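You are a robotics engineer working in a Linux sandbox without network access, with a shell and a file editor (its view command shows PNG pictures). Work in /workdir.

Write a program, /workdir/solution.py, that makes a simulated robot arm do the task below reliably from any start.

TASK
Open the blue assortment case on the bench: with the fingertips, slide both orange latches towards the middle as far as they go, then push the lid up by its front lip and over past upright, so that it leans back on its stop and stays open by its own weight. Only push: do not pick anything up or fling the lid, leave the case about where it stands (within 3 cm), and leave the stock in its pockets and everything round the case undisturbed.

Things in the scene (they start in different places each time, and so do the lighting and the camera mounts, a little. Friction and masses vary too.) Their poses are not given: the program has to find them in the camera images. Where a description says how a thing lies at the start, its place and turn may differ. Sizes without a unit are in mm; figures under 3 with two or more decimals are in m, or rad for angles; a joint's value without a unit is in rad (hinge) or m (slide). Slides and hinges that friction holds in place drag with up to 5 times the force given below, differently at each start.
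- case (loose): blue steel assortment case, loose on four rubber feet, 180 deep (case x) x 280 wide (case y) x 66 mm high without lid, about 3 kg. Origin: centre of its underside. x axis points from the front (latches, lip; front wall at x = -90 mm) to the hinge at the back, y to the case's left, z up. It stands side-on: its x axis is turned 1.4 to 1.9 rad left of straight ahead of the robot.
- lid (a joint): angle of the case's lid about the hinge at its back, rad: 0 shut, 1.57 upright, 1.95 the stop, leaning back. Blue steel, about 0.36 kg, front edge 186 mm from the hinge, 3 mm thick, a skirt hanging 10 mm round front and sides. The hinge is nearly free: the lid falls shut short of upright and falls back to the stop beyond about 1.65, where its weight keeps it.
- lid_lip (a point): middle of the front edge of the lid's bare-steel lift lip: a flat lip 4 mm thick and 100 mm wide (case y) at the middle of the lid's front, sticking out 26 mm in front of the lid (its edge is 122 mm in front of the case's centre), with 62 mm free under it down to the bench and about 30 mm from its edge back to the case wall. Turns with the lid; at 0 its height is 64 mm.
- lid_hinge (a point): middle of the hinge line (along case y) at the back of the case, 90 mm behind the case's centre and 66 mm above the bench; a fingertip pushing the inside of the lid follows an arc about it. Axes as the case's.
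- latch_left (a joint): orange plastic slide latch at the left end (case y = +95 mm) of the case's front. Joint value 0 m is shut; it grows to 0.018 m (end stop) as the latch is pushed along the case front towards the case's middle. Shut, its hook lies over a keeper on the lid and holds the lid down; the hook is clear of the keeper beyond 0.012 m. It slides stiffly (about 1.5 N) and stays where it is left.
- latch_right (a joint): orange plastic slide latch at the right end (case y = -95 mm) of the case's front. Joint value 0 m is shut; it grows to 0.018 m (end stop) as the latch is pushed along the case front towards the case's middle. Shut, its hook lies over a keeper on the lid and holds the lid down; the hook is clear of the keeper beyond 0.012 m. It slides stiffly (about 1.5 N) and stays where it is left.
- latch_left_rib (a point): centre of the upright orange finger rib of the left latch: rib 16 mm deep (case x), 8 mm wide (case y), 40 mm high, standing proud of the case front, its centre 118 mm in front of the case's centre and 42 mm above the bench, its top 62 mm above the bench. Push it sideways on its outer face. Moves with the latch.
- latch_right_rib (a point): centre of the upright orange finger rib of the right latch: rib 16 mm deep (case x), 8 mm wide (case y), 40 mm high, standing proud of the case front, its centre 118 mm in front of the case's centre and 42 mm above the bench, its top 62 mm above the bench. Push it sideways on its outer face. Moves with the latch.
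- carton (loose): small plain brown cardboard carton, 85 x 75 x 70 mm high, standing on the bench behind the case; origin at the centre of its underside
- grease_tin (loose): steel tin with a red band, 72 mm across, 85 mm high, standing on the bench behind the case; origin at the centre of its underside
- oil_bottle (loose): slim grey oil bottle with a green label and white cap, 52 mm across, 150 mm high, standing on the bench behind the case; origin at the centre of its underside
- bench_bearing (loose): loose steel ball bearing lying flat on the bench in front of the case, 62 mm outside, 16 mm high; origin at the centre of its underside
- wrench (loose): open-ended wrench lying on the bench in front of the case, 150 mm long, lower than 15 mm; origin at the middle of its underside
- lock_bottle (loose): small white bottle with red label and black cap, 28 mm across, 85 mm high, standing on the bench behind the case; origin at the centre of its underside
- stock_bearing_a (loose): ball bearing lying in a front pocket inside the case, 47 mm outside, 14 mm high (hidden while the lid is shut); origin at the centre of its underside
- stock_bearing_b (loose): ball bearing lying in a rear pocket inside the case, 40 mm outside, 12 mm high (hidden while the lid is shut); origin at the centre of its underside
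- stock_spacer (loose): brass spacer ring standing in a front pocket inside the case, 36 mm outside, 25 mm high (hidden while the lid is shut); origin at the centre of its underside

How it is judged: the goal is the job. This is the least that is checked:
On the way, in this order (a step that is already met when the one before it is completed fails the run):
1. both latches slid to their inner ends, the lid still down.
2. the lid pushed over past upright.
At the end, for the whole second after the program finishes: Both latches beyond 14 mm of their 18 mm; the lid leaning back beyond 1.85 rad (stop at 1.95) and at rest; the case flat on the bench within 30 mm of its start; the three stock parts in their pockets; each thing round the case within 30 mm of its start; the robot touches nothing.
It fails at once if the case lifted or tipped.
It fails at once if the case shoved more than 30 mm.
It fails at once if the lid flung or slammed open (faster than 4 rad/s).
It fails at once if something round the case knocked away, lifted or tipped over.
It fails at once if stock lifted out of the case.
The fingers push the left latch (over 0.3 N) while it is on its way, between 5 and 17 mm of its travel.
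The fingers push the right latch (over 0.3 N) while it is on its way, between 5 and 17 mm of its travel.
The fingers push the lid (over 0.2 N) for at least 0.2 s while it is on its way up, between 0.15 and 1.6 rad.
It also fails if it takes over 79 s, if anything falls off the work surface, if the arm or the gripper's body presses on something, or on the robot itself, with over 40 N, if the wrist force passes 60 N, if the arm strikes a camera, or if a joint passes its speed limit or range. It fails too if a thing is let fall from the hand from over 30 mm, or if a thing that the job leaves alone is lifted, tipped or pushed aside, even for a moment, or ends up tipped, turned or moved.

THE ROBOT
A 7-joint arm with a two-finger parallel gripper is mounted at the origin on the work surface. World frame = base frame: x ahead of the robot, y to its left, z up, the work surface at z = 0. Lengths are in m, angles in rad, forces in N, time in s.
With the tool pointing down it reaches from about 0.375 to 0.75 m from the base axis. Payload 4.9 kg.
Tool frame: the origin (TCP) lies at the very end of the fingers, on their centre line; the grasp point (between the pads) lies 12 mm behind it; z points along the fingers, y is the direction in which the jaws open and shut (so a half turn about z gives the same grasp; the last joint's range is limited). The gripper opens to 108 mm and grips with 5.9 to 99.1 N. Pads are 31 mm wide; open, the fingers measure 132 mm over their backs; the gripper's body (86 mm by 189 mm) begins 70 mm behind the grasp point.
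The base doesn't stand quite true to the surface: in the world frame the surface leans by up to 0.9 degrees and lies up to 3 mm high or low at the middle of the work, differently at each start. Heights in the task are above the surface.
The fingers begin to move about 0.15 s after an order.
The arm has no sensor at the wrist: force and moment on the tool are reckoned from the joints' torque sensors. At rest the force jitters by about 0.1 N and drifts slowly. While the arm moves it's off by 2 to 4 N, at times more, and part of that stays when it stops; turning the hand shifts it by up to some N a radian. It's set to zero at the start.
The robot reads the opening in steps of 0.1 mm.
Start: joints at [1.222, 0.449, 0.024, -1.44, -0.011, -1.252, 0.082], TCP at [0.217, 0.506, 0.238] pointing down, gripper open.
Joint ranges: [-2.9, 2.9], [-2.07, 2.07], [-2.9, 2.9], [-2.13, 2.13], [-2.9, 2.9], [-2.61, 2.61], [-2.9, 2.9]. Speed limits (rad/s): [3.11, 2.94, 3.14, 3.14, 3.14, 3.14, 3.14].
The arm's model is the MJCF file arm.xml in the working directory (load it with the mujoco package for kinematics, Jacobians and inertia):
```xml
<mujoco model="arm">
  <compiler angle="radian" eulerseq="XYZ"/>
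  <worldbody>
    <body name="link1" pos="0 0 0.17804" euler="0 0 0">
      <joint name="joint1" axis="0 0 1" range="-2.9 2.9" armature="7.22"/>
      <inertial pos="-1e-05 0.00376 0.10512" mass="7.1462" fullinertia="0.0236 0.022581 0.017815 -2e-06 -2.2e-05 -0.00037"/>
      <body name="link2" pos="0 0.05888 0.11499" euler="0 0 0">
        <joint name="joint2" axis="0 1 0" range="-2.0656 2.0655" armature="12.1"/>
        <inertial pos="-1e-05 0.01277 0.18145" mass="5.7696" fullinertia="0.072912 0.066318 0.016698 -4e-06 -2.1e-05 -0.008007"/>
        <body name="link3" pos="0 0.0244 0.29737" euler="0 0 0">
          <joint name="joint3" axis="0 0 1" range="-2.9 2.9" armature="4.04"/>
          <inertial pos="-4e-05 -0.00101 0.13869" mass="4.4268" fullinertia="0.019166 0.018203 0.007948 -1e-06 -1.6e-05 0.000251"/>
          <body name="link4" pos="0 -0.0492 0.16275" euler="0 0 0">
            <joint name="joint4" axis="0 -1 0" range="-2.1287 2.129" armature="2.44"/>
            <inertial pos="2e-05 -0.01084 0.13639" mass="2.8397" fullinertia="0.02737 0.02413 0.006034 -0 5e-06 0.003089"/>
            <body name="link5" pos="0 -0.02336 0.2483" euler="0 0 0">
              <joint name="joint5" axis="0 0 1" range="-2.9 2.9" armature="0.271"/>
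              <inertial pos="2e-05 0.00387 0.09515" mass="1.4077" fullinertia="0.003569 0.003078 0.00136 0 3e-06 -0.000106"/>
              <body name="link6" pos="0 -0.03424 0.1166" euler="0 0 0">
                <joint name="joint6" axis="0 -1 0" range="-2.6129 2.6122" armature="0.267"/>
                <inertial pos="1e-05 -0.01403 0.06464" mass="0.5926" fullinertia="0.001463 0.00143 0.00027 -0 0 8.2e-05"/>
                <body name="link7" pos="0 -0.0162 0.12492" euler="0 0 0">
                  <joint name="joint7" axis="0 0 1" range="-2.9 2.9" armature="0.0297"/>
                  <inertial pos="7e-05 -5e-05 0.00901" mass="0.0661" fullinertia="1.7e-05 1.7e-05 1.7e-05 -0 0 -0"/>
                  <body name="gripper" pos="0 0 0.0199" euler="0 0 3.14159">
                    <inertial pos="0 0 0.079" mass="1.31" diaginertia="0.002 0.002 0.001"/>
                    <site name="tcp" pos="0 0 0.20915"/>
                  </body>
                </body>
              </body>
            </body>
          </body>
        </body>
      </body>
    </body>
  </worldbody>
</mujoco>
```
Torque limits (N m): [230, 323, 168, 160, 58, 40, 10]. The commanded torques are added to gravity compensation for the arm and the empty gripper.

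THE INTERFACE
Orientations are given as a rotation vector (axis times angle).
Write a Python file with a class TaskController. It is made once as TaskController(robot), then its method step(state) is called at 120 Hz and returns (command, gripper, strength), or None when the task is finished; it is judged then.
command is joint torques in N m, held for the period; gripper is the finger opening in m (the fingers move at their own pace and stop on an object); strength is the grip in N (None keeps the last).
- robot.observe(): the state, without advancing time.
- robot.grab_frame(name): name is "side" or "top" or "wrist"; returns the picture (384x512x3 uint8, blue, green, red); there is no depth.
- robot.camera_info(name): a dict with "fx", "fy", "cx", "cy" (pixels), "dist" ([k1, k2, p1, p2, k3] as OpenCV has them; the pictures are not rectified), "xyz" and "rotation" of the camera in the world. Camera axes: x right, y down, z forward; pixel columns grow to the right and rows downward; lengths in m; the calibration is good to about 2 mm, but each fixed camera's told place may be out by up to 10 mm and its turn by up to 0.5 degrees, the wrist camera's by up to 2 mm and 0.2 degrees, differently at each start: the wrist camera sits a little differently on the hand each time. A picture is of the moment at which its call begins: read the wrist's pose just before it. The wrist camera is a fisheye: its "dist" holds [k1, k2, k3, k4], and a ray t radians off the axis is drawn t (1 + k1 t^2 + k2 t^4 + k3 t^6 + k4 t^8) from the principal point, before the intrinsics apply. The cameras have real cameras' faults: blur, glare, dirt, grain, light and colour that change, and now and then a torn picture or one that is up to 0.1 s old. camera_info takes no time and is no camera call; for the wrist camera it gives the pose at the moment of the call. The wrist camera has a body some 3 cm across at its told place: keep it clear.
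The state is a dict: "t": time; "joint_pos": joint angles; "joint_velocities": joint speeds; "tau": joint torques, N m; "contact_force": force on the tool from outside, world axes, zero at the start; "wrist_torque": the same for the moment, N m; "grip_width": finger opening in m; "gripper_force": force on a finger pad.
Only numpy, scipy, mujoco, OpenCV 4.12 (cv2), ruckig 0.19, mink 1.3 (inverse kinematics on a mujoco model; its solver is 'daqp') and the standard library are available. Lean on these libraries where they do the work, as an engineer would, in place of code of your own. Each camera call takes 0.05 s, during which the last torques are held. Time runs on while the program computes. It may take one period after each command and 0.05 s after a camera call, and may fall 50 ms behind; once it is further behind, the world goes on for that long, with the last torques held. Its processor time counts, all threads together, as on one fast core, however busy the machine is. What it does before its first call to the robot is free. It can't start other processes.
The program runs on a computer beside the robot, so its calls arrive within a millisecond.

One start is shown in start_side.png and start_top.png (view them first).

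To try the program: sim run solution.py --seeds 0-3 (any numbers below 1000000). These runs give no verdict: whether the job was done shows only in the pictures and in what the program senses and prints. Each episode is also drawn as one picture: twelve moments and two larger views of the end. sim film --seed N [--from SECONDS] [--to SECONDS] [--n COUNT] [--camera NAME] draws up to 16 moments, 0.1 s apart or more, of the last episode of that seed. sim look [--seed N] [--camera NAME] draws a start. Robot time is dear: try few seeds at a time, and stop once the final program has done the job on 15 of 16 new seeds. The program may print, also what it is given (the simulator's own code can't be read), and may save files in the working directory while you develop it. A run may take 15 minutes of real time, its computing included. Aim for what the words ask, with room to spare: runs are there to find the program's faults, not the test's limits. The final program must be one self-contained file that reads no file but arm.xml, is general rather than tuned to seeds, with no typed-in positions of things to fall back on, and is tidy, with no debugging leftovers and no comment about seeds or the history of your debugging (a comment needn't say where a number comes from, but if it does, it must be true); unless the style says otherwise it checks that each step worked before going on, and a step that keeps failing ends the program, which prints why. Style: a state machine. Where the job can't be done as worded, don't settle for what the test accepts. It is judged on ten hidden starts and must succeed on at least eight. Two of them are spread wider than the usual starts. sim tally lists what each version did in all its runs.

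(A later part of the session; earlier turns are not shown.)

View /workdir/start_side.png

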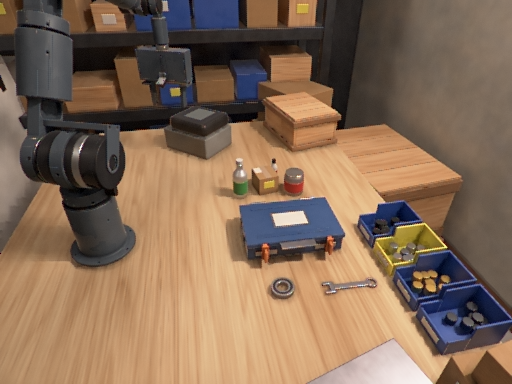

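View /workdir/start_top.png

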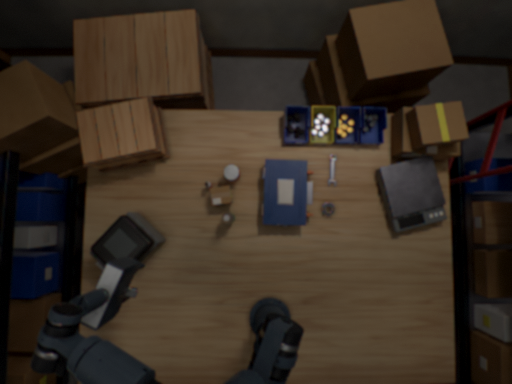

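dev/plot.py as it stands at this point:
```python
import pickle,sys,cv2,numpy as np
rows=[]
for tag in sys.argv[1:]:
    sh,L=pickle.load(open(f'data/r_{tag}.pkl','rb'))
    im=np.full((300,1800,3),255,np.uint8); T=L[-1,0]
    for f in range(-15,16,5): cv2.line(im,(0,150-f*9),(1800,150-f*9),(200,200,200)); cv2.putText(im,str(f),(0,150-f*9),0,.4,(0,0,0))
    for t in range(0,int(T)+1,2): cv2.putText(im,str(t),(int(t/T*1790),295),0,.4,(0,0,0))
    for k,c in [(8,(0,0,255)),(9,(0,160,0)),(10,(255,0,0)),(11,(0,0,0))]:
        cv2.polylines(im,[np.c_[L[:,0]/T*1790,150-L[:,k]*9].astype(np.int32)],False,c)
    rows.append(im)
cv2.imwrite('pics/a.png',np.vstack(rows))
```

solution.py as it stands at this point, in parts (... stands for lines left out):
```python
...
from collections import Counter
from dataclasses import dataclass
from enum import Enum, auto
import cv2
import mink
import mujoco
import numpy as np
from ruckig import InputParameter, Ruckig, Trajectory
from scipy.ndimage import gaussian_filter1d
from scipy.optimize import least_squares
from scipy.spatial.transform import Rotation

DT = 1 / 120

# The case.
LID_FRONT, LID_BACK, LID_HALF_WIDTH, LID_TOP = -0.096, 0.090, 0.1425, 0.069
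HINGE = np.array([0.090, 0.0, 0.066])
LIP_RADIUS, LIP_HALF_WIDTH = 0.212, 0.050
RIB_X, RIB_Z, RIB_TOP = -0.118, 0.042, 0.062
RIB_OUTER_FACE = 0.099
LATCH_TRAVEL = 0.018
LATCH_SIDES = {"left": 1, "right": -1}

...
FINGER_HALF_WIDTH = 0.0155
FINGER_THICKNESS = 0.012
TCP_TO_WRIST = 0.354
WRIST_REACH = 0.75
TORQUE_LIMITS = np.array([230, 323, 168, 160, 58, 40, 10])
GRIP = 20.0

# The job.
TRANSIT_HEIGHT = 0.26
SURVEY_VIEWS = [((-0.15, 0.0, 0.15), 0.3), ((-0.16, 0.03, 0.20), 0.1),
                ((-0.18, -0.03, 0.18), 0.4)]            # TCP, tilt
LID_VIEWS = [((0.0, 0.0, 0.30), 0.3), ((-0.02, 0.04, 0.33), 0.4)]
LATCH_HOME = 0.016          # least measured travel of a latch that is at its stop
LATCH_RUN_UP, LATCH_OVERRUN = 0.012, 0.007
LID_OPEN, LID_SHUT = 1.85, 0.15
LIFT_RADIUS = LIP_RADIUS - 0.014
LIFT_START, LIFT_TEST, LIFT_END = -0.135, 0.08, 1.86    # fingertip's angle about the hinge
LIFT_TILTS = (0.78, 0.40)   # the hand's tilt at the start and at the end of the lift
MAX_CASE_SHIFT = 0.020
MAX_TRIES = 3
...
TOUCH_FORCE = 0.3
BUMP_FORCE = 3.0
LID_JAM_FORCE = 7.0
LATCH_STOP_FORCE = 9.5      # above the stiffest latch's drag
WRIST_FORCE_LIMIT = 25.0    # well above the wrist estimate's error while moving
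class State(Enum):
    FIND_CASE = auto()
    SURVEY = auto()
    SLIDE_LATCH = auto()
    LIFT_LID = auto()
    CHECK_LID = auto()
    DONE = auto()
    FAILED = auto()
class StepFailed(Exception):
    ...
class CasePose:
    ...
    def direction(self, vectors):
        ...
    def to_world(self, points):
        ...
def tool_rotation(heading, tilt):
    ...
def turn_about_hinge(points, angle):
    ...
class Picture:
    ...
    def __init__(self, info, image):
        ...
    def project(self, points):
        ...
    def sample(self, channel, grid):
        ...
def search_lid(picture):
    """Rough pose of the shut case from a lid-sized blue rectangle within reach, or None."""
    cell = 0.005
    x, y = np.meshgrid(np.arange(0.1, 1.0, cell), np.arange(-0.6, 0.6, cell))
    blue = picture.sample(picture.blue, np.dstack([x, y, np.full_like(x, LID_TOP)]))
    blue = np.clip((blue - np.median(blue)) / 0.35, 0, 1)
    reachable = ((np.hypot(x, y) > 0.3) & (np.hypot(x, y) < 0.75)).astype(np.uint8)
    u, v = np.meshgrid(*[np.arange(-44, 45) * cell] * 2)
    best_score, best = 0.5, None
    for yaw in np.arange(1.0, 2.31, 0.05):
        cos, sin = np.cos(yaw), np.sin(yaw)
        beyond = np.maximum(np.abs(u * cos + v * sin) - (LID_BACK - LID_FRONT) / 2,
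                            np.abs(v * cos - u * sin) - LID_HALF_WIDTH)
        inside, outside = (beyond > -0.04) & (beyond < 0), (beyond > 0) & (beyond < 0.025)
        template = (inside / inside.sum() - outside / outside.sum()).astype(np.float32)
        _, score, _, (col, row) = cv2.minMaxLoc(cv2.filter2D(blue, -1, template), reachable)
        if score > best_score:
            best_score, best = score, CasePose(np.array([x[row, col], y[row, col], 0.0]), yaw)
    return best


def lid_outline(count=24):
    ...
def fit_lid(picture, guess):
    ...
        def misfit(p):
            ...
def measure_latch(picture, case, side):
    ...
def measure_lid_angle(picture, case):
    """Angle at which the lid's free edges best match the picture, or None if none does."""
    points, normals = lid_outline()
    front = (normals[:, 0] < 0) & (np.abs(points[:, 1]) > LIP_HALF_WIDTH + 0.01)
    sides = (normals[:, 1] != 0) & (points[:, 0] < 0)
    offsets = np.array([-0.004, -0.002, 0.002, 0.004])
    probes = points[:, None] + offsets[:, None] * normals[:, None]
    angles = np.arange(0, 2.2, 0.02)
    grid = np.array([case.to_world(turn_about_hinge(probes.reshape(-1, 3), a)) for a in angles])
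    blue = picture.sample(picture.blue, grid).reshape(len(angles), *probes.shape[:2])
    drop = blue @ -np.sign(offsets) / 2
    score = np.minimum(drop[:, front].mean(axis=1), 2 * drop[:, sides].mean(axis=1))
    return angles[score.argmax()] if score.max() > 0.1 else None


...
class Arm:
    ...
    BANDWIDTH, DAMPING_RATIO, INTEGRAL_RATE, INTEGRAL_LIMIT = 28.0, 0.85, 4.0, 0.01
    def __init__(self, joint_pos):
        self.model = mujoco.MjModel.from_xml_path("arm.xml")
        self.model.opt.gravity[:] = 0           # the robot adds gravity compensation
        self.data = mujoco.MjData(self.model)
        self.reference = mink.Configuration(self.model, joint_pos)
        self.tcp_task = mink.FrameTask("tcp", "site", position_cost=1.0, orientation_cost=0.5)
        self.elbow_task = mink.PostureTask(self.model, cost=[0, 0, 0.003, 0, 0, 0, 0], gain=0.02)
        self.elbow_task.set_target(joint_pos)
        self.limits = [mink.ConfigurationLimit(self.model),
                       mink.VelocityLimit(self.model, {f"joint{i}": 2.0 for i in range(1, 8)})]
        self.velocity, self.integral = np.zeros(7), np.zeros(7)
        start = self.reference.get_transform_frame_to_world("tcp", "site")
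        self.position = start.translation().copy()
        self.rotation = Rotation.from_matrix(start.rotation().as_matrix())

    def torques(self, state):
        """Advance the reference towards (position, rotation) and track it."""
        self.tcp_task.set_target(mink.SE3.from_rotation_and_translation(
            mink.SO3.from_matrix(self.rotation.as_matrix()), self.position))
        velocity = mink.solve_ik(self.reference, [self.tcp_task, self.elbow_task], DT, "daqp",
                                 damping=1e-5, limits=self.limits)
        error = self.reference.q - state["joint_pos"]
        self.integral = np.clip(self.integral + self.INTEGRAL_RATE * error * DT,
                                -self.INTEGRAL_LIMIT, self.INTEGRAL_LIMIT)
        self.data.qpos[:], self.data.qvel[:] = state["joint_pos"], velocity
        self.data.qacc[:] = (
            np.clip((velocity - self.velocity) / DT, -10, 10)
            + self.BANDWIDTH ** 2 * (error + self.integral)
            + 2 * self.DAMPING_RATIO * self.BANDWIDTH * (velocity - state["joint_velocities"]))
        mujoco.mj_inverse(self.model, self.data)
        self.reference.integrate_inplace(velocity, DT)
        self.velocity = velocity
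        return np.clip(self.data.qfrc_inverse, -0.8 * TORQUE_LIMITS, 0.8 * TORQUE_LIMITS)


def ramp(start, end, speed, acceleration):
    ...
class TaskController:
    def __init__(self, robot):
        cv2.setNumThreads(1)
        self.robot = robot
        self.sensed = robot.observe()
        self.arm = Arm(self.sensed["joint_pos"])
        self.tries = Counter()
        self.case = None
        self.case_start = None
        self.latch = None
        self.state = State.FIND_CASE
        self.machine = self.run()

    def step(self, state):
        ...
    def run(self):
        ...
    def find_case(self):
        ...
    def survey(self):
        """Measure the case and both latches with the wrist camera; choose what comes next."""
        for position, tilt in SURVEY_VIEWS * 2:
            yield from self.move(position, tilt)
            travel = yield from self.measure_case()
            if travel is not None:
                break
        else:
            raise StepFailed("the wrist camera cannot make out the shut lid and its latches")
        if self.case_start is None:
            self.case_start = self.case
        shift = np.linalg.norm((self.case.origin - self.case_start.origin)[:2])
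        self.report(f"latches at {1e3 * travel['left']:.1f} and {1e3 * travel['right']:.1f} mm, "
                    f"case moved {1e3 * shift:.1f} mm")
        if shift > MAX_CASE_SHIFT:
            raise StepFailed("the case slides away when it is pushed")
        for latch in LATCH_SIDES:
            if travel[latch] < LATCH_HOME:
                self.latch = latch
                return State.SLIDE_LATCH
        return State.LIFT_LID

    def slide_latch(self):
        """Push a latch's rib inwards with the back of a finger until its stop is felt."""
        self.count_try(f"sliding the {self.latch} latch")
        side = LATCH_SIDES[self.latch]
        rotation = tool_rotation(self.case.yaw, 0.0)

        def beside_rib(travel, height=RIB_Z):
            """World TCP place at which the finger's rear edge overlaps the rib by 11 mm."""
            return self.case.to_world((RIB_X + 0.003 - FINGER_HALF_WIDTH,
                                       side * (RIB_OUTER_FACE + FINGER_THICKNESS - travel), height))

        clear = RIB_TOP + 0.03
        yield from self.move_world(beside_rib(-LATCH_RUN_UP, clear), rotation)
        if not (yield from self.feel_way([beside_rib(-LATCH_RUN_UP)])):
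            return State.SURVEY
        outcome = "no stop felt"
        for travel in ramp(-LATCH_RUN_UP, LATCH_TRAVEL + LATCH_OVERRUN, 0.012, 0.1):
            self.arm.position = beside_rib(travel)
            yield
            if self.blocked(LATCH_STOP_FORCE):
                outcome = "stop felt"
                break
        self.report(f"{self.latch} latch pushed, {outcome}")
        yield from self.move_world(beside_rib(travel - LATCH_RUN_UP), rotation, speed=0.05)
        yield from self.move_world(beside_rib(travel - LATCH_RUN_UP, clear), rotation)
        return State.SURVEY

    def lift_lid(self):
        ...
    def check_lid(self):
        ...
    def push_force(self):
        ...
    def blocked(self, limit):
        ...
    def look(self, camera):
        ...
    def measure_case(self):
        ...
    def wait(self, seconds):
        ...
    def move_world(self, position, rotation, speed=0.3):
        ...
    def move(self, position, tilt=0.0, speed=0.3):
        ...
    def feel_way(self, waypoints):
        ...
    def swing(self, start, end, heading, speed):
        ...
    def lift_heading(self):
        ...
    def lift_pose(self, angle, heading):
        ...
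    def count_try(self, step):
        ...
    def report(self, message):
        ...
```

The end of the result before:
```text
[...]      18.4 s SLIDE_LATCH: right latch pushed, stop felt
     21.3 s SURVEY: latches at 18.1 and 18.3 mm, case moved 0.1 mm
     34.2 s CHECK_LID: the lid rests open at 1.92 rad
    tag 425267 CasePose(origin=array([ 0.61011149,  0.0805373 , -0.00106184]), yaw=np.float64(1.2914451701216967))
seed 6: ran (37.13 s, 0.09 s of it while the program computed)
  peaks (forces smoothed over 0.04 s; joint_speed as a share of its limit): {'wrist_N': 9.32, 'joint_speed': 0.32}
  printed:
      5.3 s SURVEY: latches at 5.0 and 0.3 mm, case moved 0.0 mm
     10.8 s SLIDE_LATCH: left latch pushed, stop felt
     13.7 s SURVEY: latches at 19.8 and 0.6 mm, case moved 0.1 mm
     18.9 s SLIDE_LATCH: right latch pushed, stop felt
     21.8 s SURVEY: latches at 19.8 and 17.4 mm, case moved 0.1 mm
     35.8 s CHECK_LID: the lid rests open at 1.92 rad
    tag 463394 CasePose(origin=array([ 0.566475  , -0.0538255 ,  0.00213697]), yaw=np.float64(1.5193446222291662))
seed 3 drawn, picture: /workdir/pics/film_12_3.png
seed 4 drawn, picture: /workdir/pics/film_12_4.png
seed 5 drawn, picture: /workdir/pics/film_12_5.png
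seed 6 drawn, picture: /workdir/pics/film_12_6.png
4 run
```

```bash
cd /workdir; cat > dev/v2.py <<'E'
import sys,pickle; sys.path.insert(0,'.')
from solution import *
out=[];full=[]
for tag in sys.argv[1:]:
    sh,L=pickle.load(open(f'data/r_{tag}.pkl','rb'))
    sv=[s for s in sh if s[3]=='SURVEY']; n,i,im,_,t,c=sv[-1]
    P=Picture(i,im); cs=fit_lid(P,CasePose(*c))
    Y,X=np.meshgrid(np.arange(.16,-.16,-.0002),np.arange(-.085,-.135,-.0002))
    g=cs.to_world(np.c_[X.ravel(),Y.ravel(),np.full(Y.size,.062)]).reshape(*Y.shape,3)
    r=P.sample(im,g)
    for x,y in [(-.118,.081),(-.126,.081),(-.122,.05)]:
        for sg in (1,-1): cv2.circle(r,(int((.16-sg*y)/.0002),int((-.085-x)/.0002)),2,(0,255,0),-1)
    out.append(r); full.append(cv2.resize(sh[-1][2],(400,300)))
    print([ (s[0],s[3],round(s[4],1)) for s in sh])
cv2.imwrite('pics/b.png',np.vstack(out+[np.hstack(full)]))
E
python3 dev/v2.py 422051 425606 425267 463394; python3 dev/plot.py 422051 425606 425267 463394
```

View /workdir/pics/b.png

View /workdir/pics/a.png

View /workdir/pics/film_12_4.png

```text
[('top', 'FIND_CASE', 0.2), ('wrist', 'SURVEY', 4.7), ('wrist', 'SURVEY', 5.0), ('wrist', 'SURVEY', 12.9), ('wrist', 'SURVEY', 13.2), ('wrist', 'SURVEY', 21.0), ('wrist', 'SURVEY', 21.3), ('wrist', 'CHECK_LID', 34.3)]
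[('top', 'FIND_CASE', 0.2), ('wrist', 'SURVEY', 5.0), ('wrist', 'SURVEY', 5.3), ('wrist', 'SURVEY', 13.2), ('wrist', 'SURVEY', 13.5), ('wrist', 'SURVEY', 21.3), ('wrist', 'SURVEY', 21.6), ('wrist', 'CHECK_LID', 34.5)]
[('top', 'FIND_CASE', 0.2), ('wrist', 'SURVEY', 4.6), ('wrist', 'SURVEY', 4.9), ('wrist', 'SURVEY', 12.8), ('wrist', 'SURVEY', 13.1), ('wrist', 'SURVEY', 21.0), ('wrist', 'SURVEY', 21.3), ('wrist', 'CHECK_LID', 34.2)]
[('top', 'FIND_CASE', 0.2), ('wrist', 'SURVEY', 5.0), ('wrist', 'SURVEY', 5.3), ('wrist', 'SURVEY', 13.3), ('wrist', 'SURVEY', 13.7), ('wrist', 'SURVEY', 21.4), ('wrist', 'SURVEY', 21.8), ('wrist', 'CHECK_LID', 34.7), ('wrist', 'CHECK_LID', 35.8)]
```

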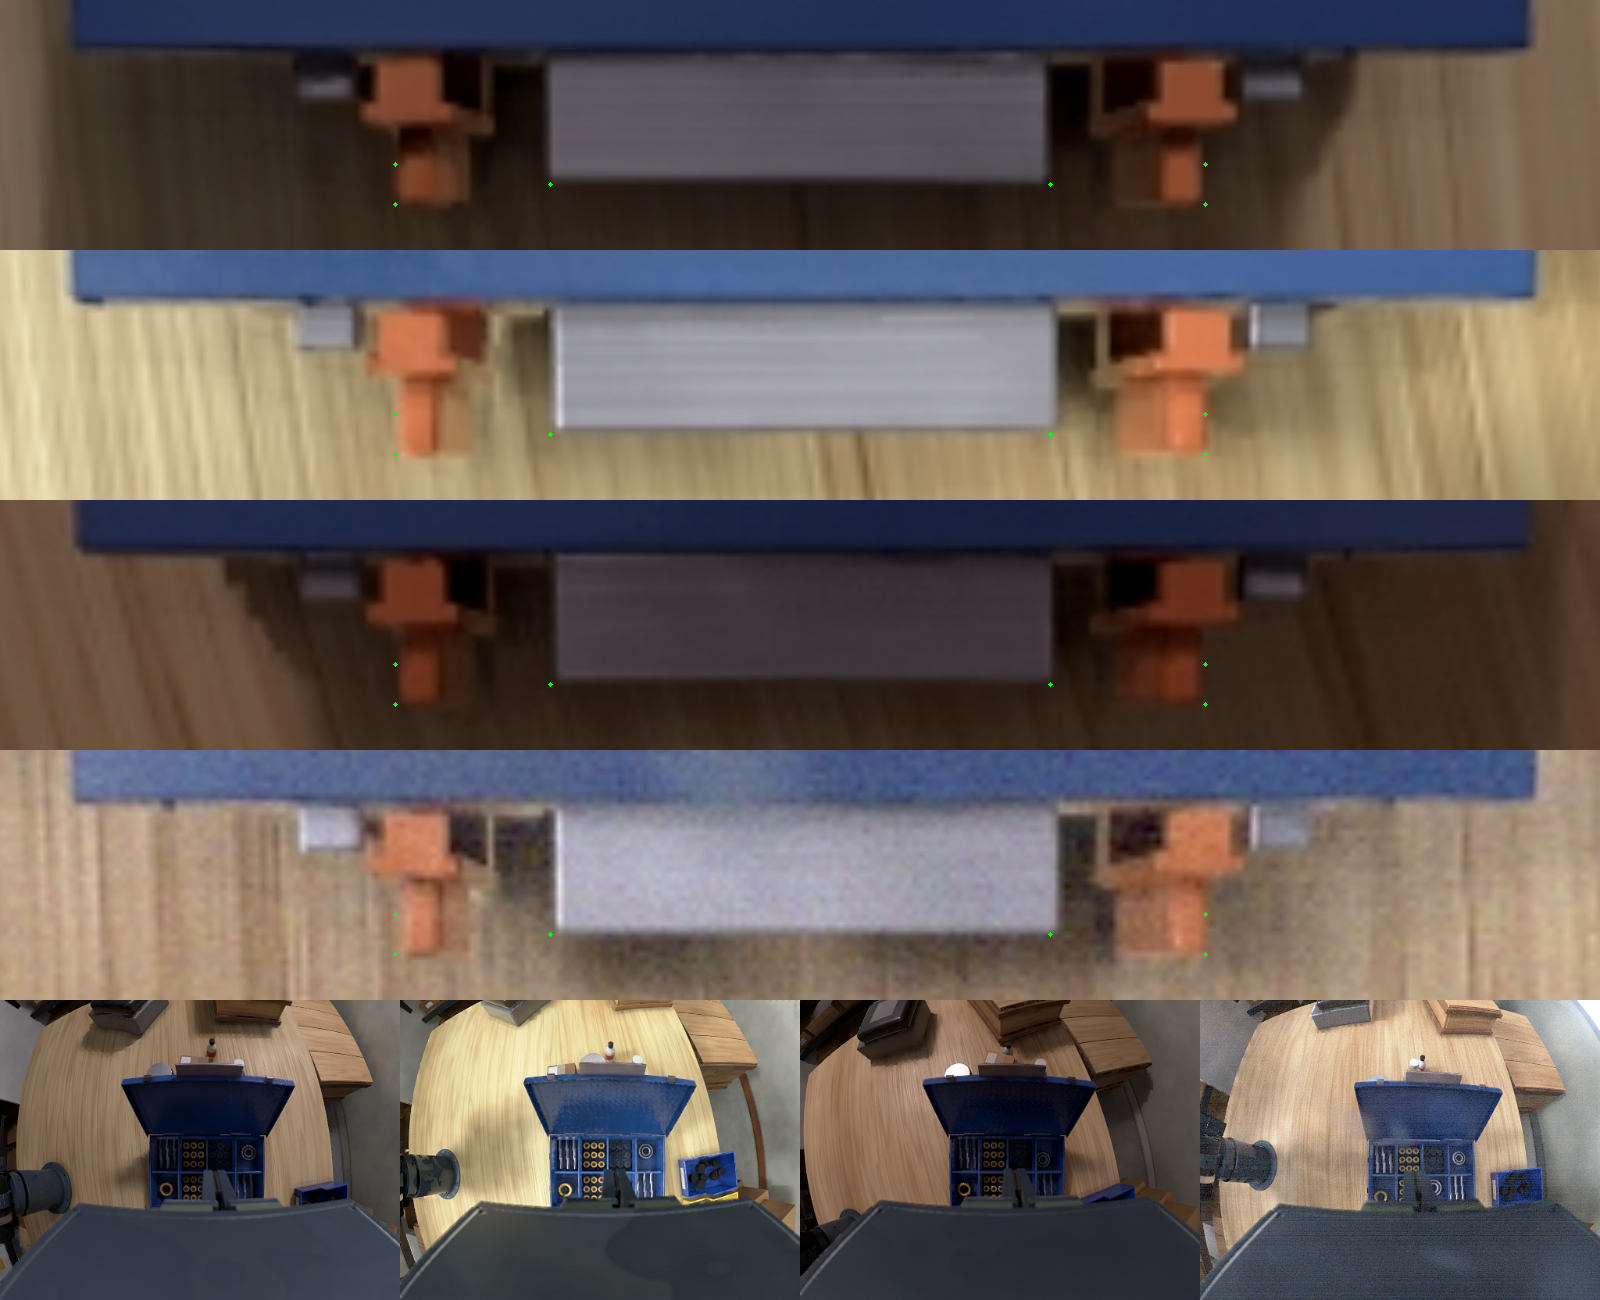

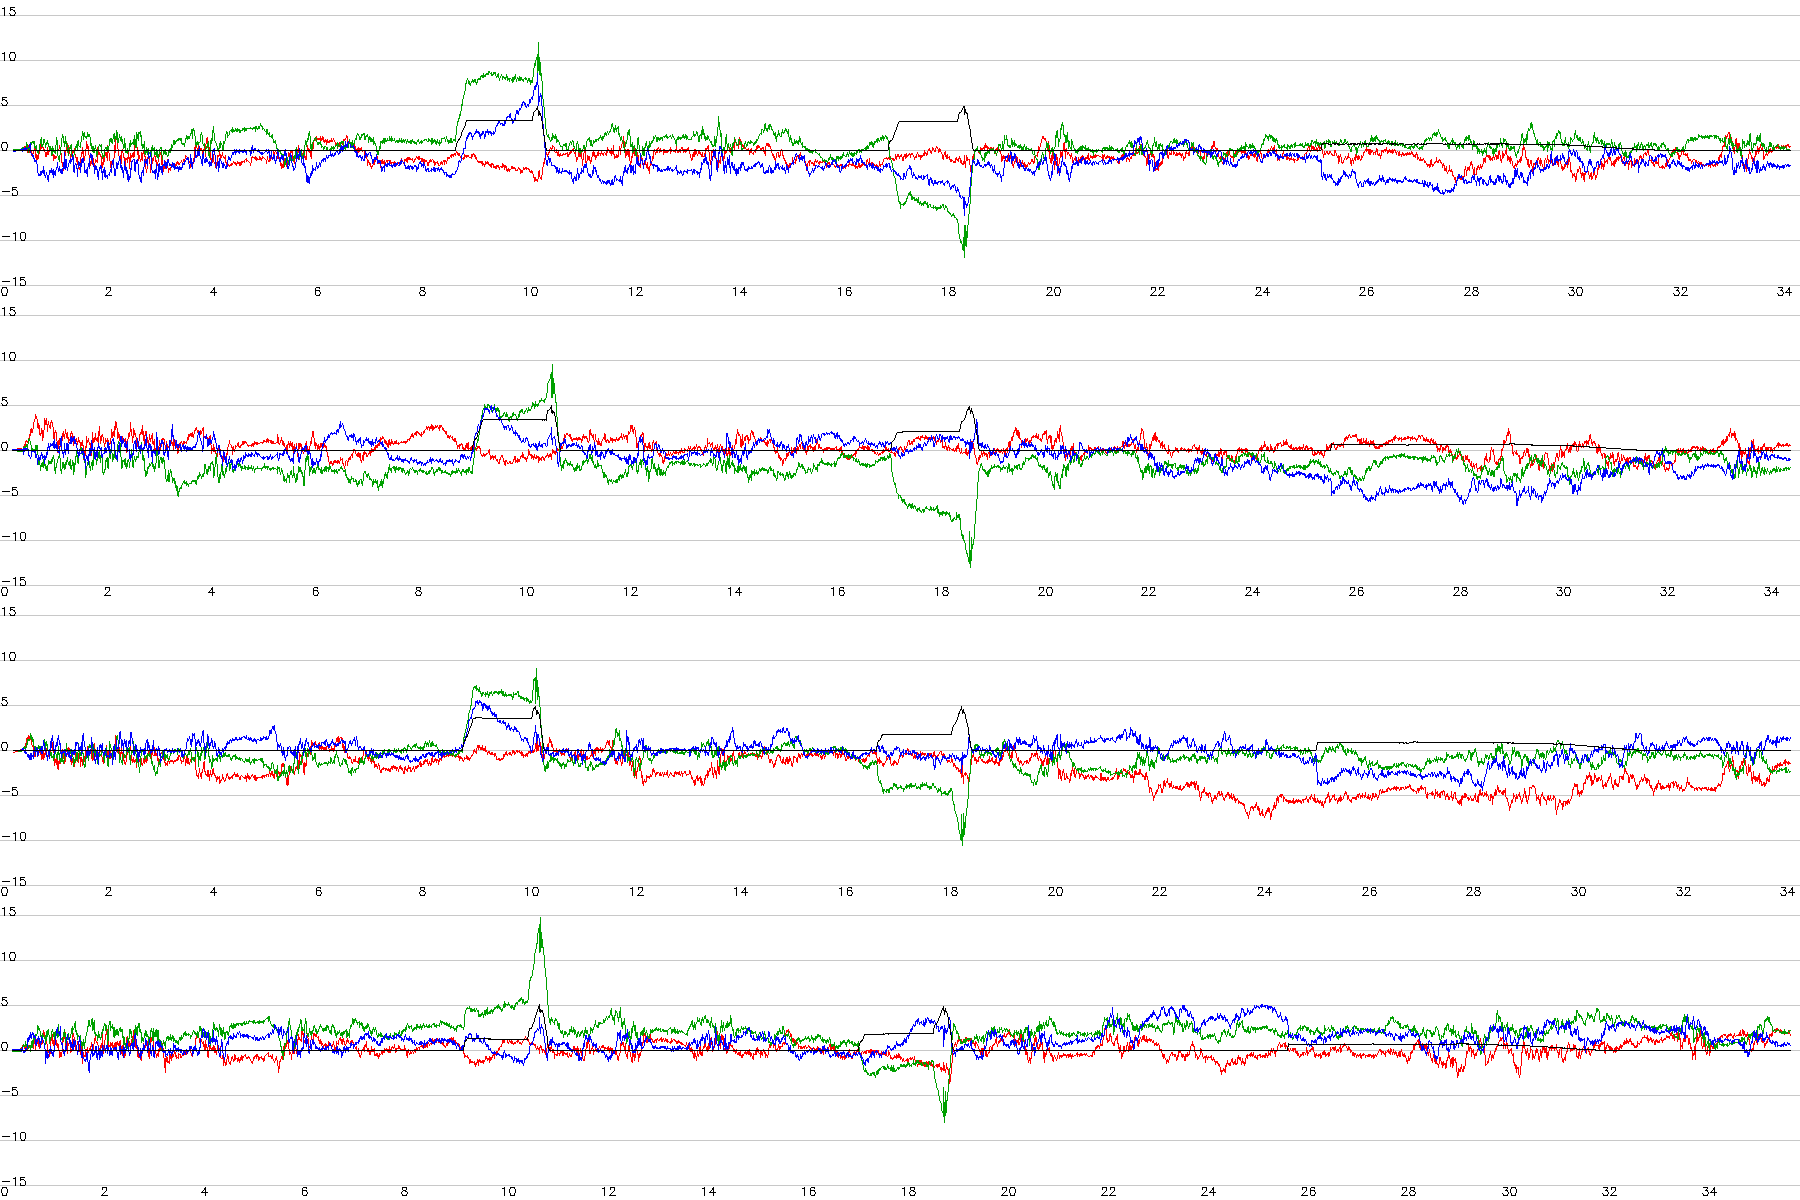

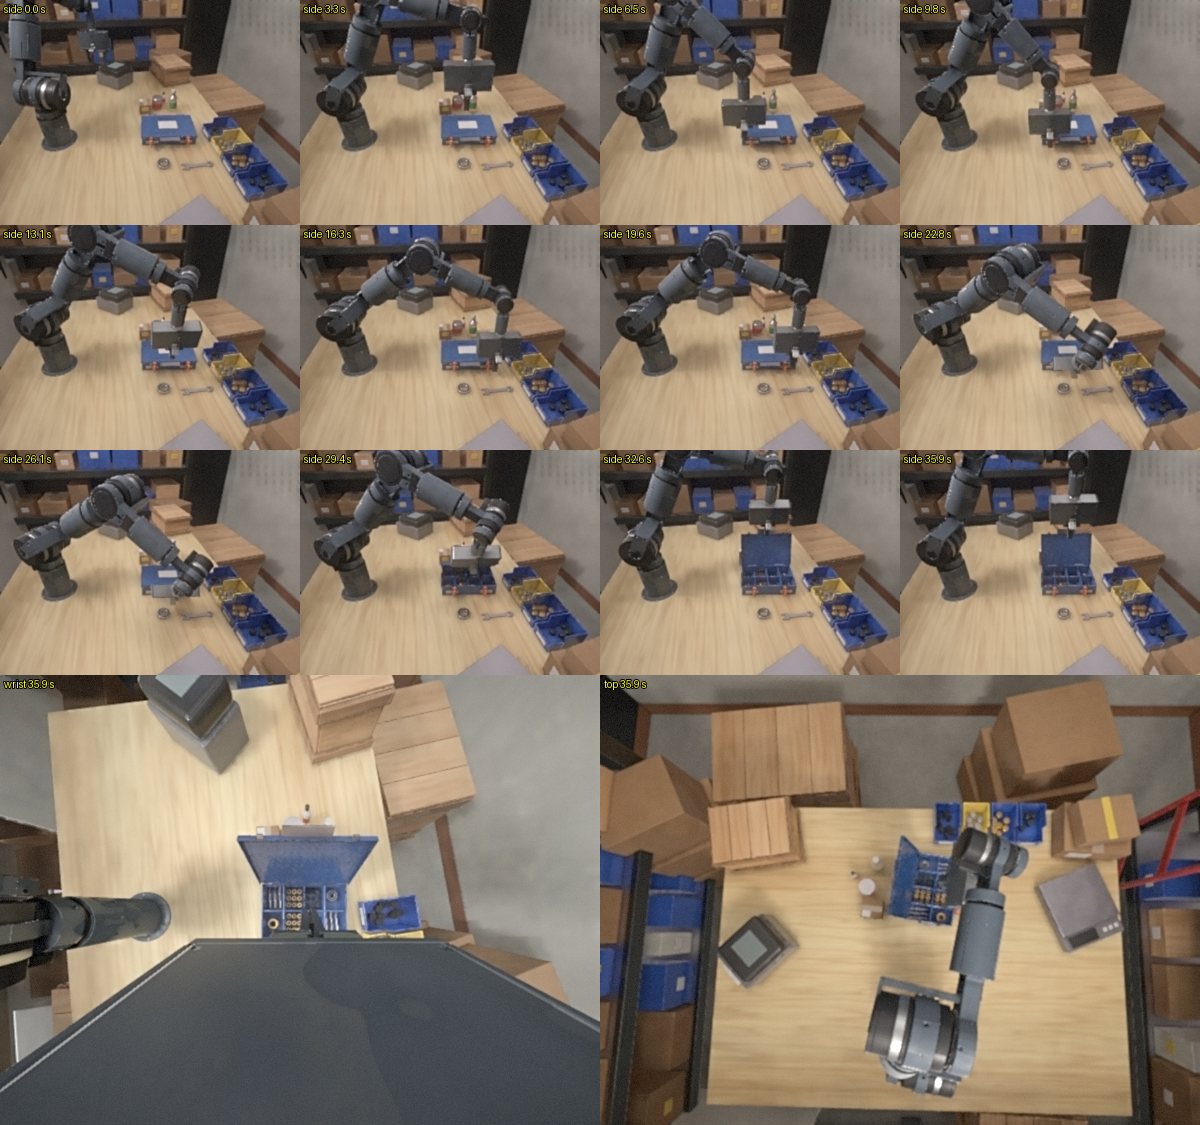

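```bash
cd /workdir; cat > dev/v3.py <<'E'
import sys,pickle,glob; sys.path.insert(0,'.')
import solution
from solution import *
import inspect
src=inspect.getsource(measure_lid_angle).replace('return angles[score.argmax()] if score.max() > 0.1 else None','k=score.argmax(); return angles[k].round(2),score[k].round(2),drop[k,front].mean().round(2),drop[k,sides].mean().round(2),score[angles<1.8].max().round(2),angles[score[angles<1.8].argmax()].round(2)')
exec(src)
for f in glob.glob('data/r_*'):
    sh,L=pickle.load(open(f,'rb'))
    for s in sh:
        if s[3]=='CHECK_LID': print(f,*measure_lid_angle(Picture(s[1],s[2]),CasePose(*s[5])))
    s=[s for s in sh if s[3]=='SURVEY'][-1]; print('   shut',*measure_lid_angle(Picture(s[1],s[2]),CasePose(*s[5])))
sh,L=pickle.load(open('data/r_463394.pkl','rb'))
cv2.imwrite('pics/b.png',np.hstack([s[2] for s in sh[-2:]]))
E
python3 dev/v3.py
cat > dev/kin.py <<'E'
import sys,itertools,io,contextlib; sys.path.insert(0,'.')
import solution as S
from solution import *
from multiprocessing import Pool
q0=np.array([1.222,0.449,0.024,-1.44,-0.011,-1.252,0.082])
class R:
    def observe(s): return s.st
    def camera_info(s,n): return {}
    def grab_frame(s,n): return np.zeros((2,2,3),np.uint8)
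def go(a):
    case=CasePose(np.array([a[0],a[1],0]),a[2]); r=R()
    r.st=dict(t=0,joint_pos=q0,joint_velocities=np.zeros(7),contact_force=np.zeros(3),gripper_force=0.)
    c=TaskController(r)
    S.search_lid=lambda p:case; S.fit_lid=lambda p,g:case; S.measure_lid_angle=lambda p,k:1.94
    S.measure_latch=lambda p,k,sd: .018 if c.tries['sliding the %s latch'%('left' if sd>0 else 'right')] else 0.
    Q=[];E=[];V=[]
    with contextlib.redirect_stdout(io.StringIO()):
        while c.step(r.st) is not None:
            q=c.arm.reference.q; Q.append(q.copy()); V.append(c.arm.velocity)
            E.append(np.linalg.norm(c.arm.reference.get_transform_frame_to_world('tcp','site').translation()-c.arm.position))
            r.st=dict(r.st,t=r.st['t']+DT,joint_pos=q,joint_velocities=c.arm.velocity,gripper_force=.6 if c.state==State.LIFT_LID else 0.)
    Q=np.array(Q)
    return '%s %s t%.0f err %.1f v %.2f q4max %.2f q6max %.2f q7min %.2f q3 %.2f skew %.2f'%(a,c.state.name,r.st['t'],1e3*max(E),np.abs(V).max(),Q[:,3].max(),Q[:,5].max(),Q[:,6].min(),np.abs(Q[:,2]).max(),case.yaw-c.lift_heading())+' q4min %.2f'%Q[:,3].min()
if __name__=='__main__':
    for l in Pool(4).map(go,list(itertools.product([.48,.64],[-.14,.14],[1.1,1.55,1.9,2.05]))): print(l)
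E
python3 dev/kin.py
```

View /workdir/pics/b.png

```text
data/r_435667.pkl 1.9 0.29 0.29 0.23 0.04 1.76
   shut 0.0 0.53 0.53 0.42 0.53 0.0
data/r_424581.pkl 1.9 0.23 0.23 0.17 0.02 1.76
   shut 0.0 0.47 0.47 0.47 0.47 0.0
data/r_425606.pkl 1.94 0.28 0.4 0.14 0.02 1.78
   shut 0.0 0.55 0.55 0.48 0.55 0.0
data/r_422051.pkl 1.92 0.2 0.2 0.16 0.02 1.74
   shut 0.0 0.64 0.64 0.56 0.64 0.0
data/r_463394.pkl 1.92 0.04 0.13 0.02 0.02 1.78
data/r_463394.pkl 1.92 0.25 0.25 0.17 0.02 1.78
   shut 0.0 0.4 0.4 0.36 0.4 0.0
data/r_425267.pkl 1.92 0.13 0.32 0.06 0.03 1.74
   shut 0.02 0.64 0.64 0.45 0.64 0.02
(0.48, -0.14, 1.1) DONE t35 err 0.0 v 0.90 q4max -1.41 q6max -0.55 q7min -2.47 q3 0.25 skew 0.00 q4min -2.13
(0.48, -0.14, 1.55) DONE t35 err 0.0 v 1.05 q4max -1.01 q6max -0.63 q7min -2.48 q3 0.16 skew 0.00 q4min -1.99
(0.48, -0.14, 1.9) DONE t35 err 0.0 v 1.16 q4max -0.67 q6max -0.72 q7min -2.52 q3 0.14 skew 0.15 q4min -1.86
(0.48, -0.14, 2.05) DONE t35 err 0.0 v 1.21 q4max -0.66 q6max -0.77 q7min -2.65 q3 0.13 skew 0.35 q4min -1.83
(0.48, 0.14, 1.1) DONE t34 err 6.0 v 2.00 q4max -1.44 q6max -0.56 q7min -2.72 q3 0.75 skew 0.00 q4min -2.13
(0.48, 0.14, 1.55) DONE t34 err 0.0 v 1.84 q4max -1.44 q6max -0.55 q7min -2.48 q3 0.40 skew 0.00 q4min -2.13
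(0.48, 0.14, 1.9) DONE t34 err 0.0 v 1.05 q4max -1.27 q6max -0.57 q7min -2.46 q3 0.13 skew 0.00 q4min -2.10
(0.48, 0.14, 2.05) DONE t34 err 0.0 v 1.10 q4max -1.10 q6max -0.61 q7min -2.47 q3 0.13 skew 0.00 q4min -2.03
(0.64, -0.14, 1.1) DONE t35 err 0.0 v 0.89 q4max -0.74 q6max -0.73 q7min -2.19 q3 0.14 skew 0.00 q4min -1.81
(0.64, -0.14, 1.55) DONE t36 err 0.0 v 1.36 q4max -0.21 q6max -0.85 q7min -2.12 q3 0.16 skew 0.30 q4min -1.76
(0.64, -0.14, 1.9) DONE t36 err 7.0 v 2.00 q4max 1.24 q6max -1.17 q7min -2.90 q3 1.71 skew 0.60 q4min -1.72
(0.64, -0.14, 2.05) DONE t36 err 29.7 v 2.00 q4max 1.14 q6max -1.18 q7min -2.90 q3 1.86 skew 0.60 q4min -1.70
(0.64, 0.14, 1.1) DONE t35 err 0.0 v 1.39 q4max -1.04 q6max -0.68 q7min -2.30 q3 0.17 skew 0.00 q4min -1.89
(0.64, 0.14, 1.55) DONE t35 err 0.0 v 0.89 q4max -0.72 q6max -0.74 q7min -2.19 q3 0.14 skew 0.00 q4min -1.78
(0.64, 0.14, 1.9) DONE t35 err 0.0 v 1.26 q4max -0.35 q6max -0.82 q7min -2.14 q3 0.15 skew 0.20 q4min -1.61
(0.64, 0.14, 2.05) DONE t35 err 0.5 v 2.00 q4max -0.03 q6max -0.87 q7min -2.14 q3 0.38 skew 0.40 q4min -1.55
```

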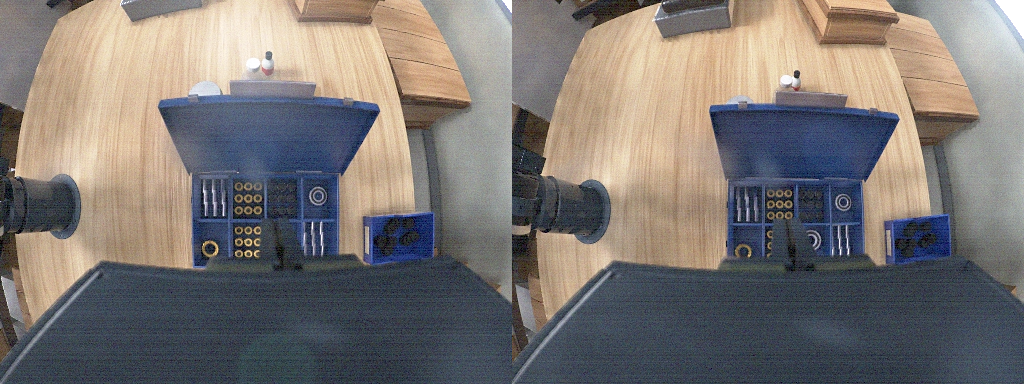

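```bash
cd /workdir; python3 - <<'E'
s=open('solution.py').read()
def rep(a,b):
    global s
    assert s.count(a)==1,a
    s=s.replace(a,b)
rep('HINGE = np','SKIRT_BOTTOM = 0.056\nHINGE = np')
rep('''    offsets = np.array([-0.004, -0.002, 0.002, 0.004])
''','''    points[sides, 2] = SKIRT_BOTTOM             # seen from inside, the skirts are the outline
    offsets = np.array([-0.005, -0.002, 0.002, 0.005])
''')
rep('2 * drop[:, sides]','drop[:, sides]')
rep('score.max() > 0.1 else','score.max() > 0.08 else')
rep('np.arange(1.0, 2.31, 0.05)','np.arange(0.9, 2.31, 0.05)')
rep('''LATCH_HOME = 0.016          # least measured travel of a latch that is at its stop
''','''LATCH_HOME_SEEN = 0.017     # travel seen by the camera at which a latch counts as at its stop
LATCH_HOME_FELT = 0.015     # the same once the stop has also been felt
''')
rep('''            if travel[latch] < LATCH_HOME:
''','''            if travel[latch] < (LATCH_HOME_FELT if self.stop_felt[latch] else LATCH_HOME_SEEN):
''')
rep('''        self.latch = None
''','''        self.latch = None
        self.stop_felt = dict.fromkeys(LATCH_SIDES, False)
''')
rep('''        outcome = "no stop felt"
''','''        felt = False
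''')
rep('''            if self.blocked(LATCH_STOP_FORCE):
                outcome = "stop felt"
                break
        self.report(f"{self.latch} latch pushed, {outcome}")
''','''            felt = self.blocked(LATCH_STOP_FORCE)
            if felt:
                break
        self.stop_felt[self.latch] = felt
        self.report(f"{self.latch} latch pushed, {'stop felt' if felt else 'no stop felt'}")
''')
rep('''        self.data = mujoco.MjData(self.model)
''','''        self.model.opt.disableflags |= mujoco.mjtDisableBit.mjDSBL_CONSTRAINT
        self.model.joint("joint4").range[1] = -0.4      # never straighten the elbow
        self.data = mujoco.MjData(self.model)
''')
rep('''        self.tcp_task = mink.FrameTask("tcp", "site", position_cost=1.0, orientation_cost=0.5)
''','''        # At the edges of reach the hand leans rather than leaving its path.
        self.tcp_task = mink.FrameTask("tcp", "site", position_cost=1.0, orientation_cost=0.05)
''')
rep('cost=[0, 0, 0.003, 0, 0, 0, 0], gain=0.02','cost=[0, 0, 0.03, 0, 0, 0, 0], gain=0.02')
rep('mink.ConfigurationLimit(self.model),','mink.ConfigurationLimit(self.model, gain=0.05, min_distance_from_limits=0.04),')
rep('damping=1e-5','damping=1e-6')
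open('solution.py','w').write(s)
k=open('dev/kin.py').read()
k=k.replace("Q=[];","O=[];Q=[];").replace("            r.st=dict(r.st","            O.append((Rotation.from_matrix(c.arm.reference.get_transform_frame_to_world('tcp','site').rotation().as_matrix()).inv()*c.arm.rotation).magnitude())\n            r.st=dict(r.st").replace("%Q[:,3].min()","%Q[:,3].min()+' ori %.3f acc %.1f'%(max(O),np.abs(np.diff(V,axis=0)).max()/DT)")
open('dev/kin.py','w').write(k)
E
sed -i 's/> 0.1 else/> 0.08 else/' dev/v3.py; python3 dev/v3.py; python3 dev/kin.py
```

```text
data/r_435667.pkl 1.92 0.29 0.29 0.31 0.01 0.32
   shut 0.08 0.37 0.37 0.39 0.37 0.08
data/r_424581.pkl 1.92 0.26 0.26 0.27 0.0 1.78
   shut 0.06 0.37 0.38 0.37 0.37 0.06
data/r_425606.pkl 1.94 0.41 0.41 0.5 0.02 1.16
   shut 0.08 0.41 0.41 0.43 0.41 0.08
data/r_422051.pkl 1.94 0.36 0.36 0.58 0.01 0.8
   shut 0.08 0.45 0.45 0.51 0.45 0.08
data/r_463394.pkl 1.94 0.29 0.29 0.34 0.01 0.6
data/r_463394.pkl 1.94 0.36 0.36 0.39 0.01 1.32
   shut 0.08 0.28 0.28 0.31 0.28 0.08
data/r_425267.pkl 1.94 0.42 0.42 0.67 0.02 0.0
   shut 0.06 0.43 0.5 0.43 0.43 0.06
(0.48, -0.14, 1.1) DONE t35 err 0.1 v 1.17 q4max -1.41 q6max -0.57 q7min -2.48 q3 0.36 skew 0.00 q4min -2.09 ori 0.016 acc 8.8
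(0.48, -0.14, 1.55) DONE t35 err 0.0 v 1.11 q4max -0.99 q6max -0.62 q7min -2.49 q3 0.02 skew 0.00 q4min -2.00 ori 0.000 acc 3.2
(0.48, -0.14, 1.9) DONE t35 err 0.0 v 1.22 q4max -0.64 q6max -0.72 q7min -2.49 q3 0.02 skew 0.15 q4min -1.88 ori 0.000 acc 3.8
(0.48, -0.14, 2.05) DONE t35 err 0.0 v 1.26 q4max -0.64 q6max -0.76 q7min -2.60 q3 0.02 skew 0.35 q4min -1.86 ori 0.000 acc 4.1
(0.48, 0.14, 1.1) DONE t34 err 0.3 v 2.00 q4max -1.44 q6max -0.62 q7min -2.75 q3 0.83 skew 0.00 q4min -2.09 ori 0.038 acc 18.9
(0.48, 0.14, 1.55) DONE t34 err 0.2 v 1.56 q4max -1.44 q6max -0.57 q7min -2.50 q3 0.50 skew 0.00 q4min -2.09 ori 0.022 acc 12.8
(0.48, 0.14, 1.9) DONE t34 err 0.0 v 1.04 q4max -1.26 q6max -0.57 q7min -2.47 q3 0.04 skew 0.00 q4min -2.09 ori 0.003 acc 6.7
(0.48, 0.14, 2.05) DONE t34 err 0.0 v 1.09 q4max -1.08 q6max -0.60 q7min -2.48 q3 0.02 skew 0.00 q4min -2.04 ori 0.000 acc 3.1
(0.64, -0.14, 1.1) DONE t35 err 0.0 v 0.93 q4max -0.73 q6max -0.73 q7min -2.20 q3 0.02 skew 0.00 q4min -1.83 ori 0.000 acc 3.1
(0.64, -0.14, 1.55) DONE t36 err 0.2 v 1.44 q4max -0.44 q6max -0.85 q7min -2.13 q3 0.25 skew 0.30 q4min -1.78 ori 0.030 acc 7.8
(0.64, -0.14, 1.9) DONE t36 err 0.6 v 2.00 q4max -0.44 q6max -0.97 q7min -2.33 q3 0.65 skew 0.60 q4min -1.74 ori 0.073 acc 143.1
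(0.64, -0.14, 2.05) DONE t36 err 0.9 v 2.00 q4max -0.44 q6max -1.02 q7min -2.46 q3 1.05 skew 0.60 q4min -1.72 ori 0.119 acc 215.6
(0.64, 0.14, 1.1) DONE t35 err 0.0 v 1.50 q4max -1.04 q6max -0.67 q7min -2.31 q3 0.02 skew 0.00 q4min -1.90 ori 0.000 acc 4.0
(0.64, 0.14, 1.55) DONE t35 err 0.0 v 0.95 q4max -0.72 q6max -0.73 q7min -2.20 q3 0.02 skew 0.00 q4min -1.79 ori 0.000 acc 3.1
(0.64, 0.14, 1.9) DONE t35 err 0.1 v 1.33 q4max -0.44 q6max -0.82 q7min -2.15 q3 0.15 skew 0.20 q4min -1.62 ori 0.018 acc 4.9
(0.64, 0.14, 2.05) DONE t35 err 0.3 v 1.54 q4max -0.44 q6max -0.87 q7min -2.12 q3 0.34 skew 0.40 q4min -1.56 ori 0.039 acc 5.8
```

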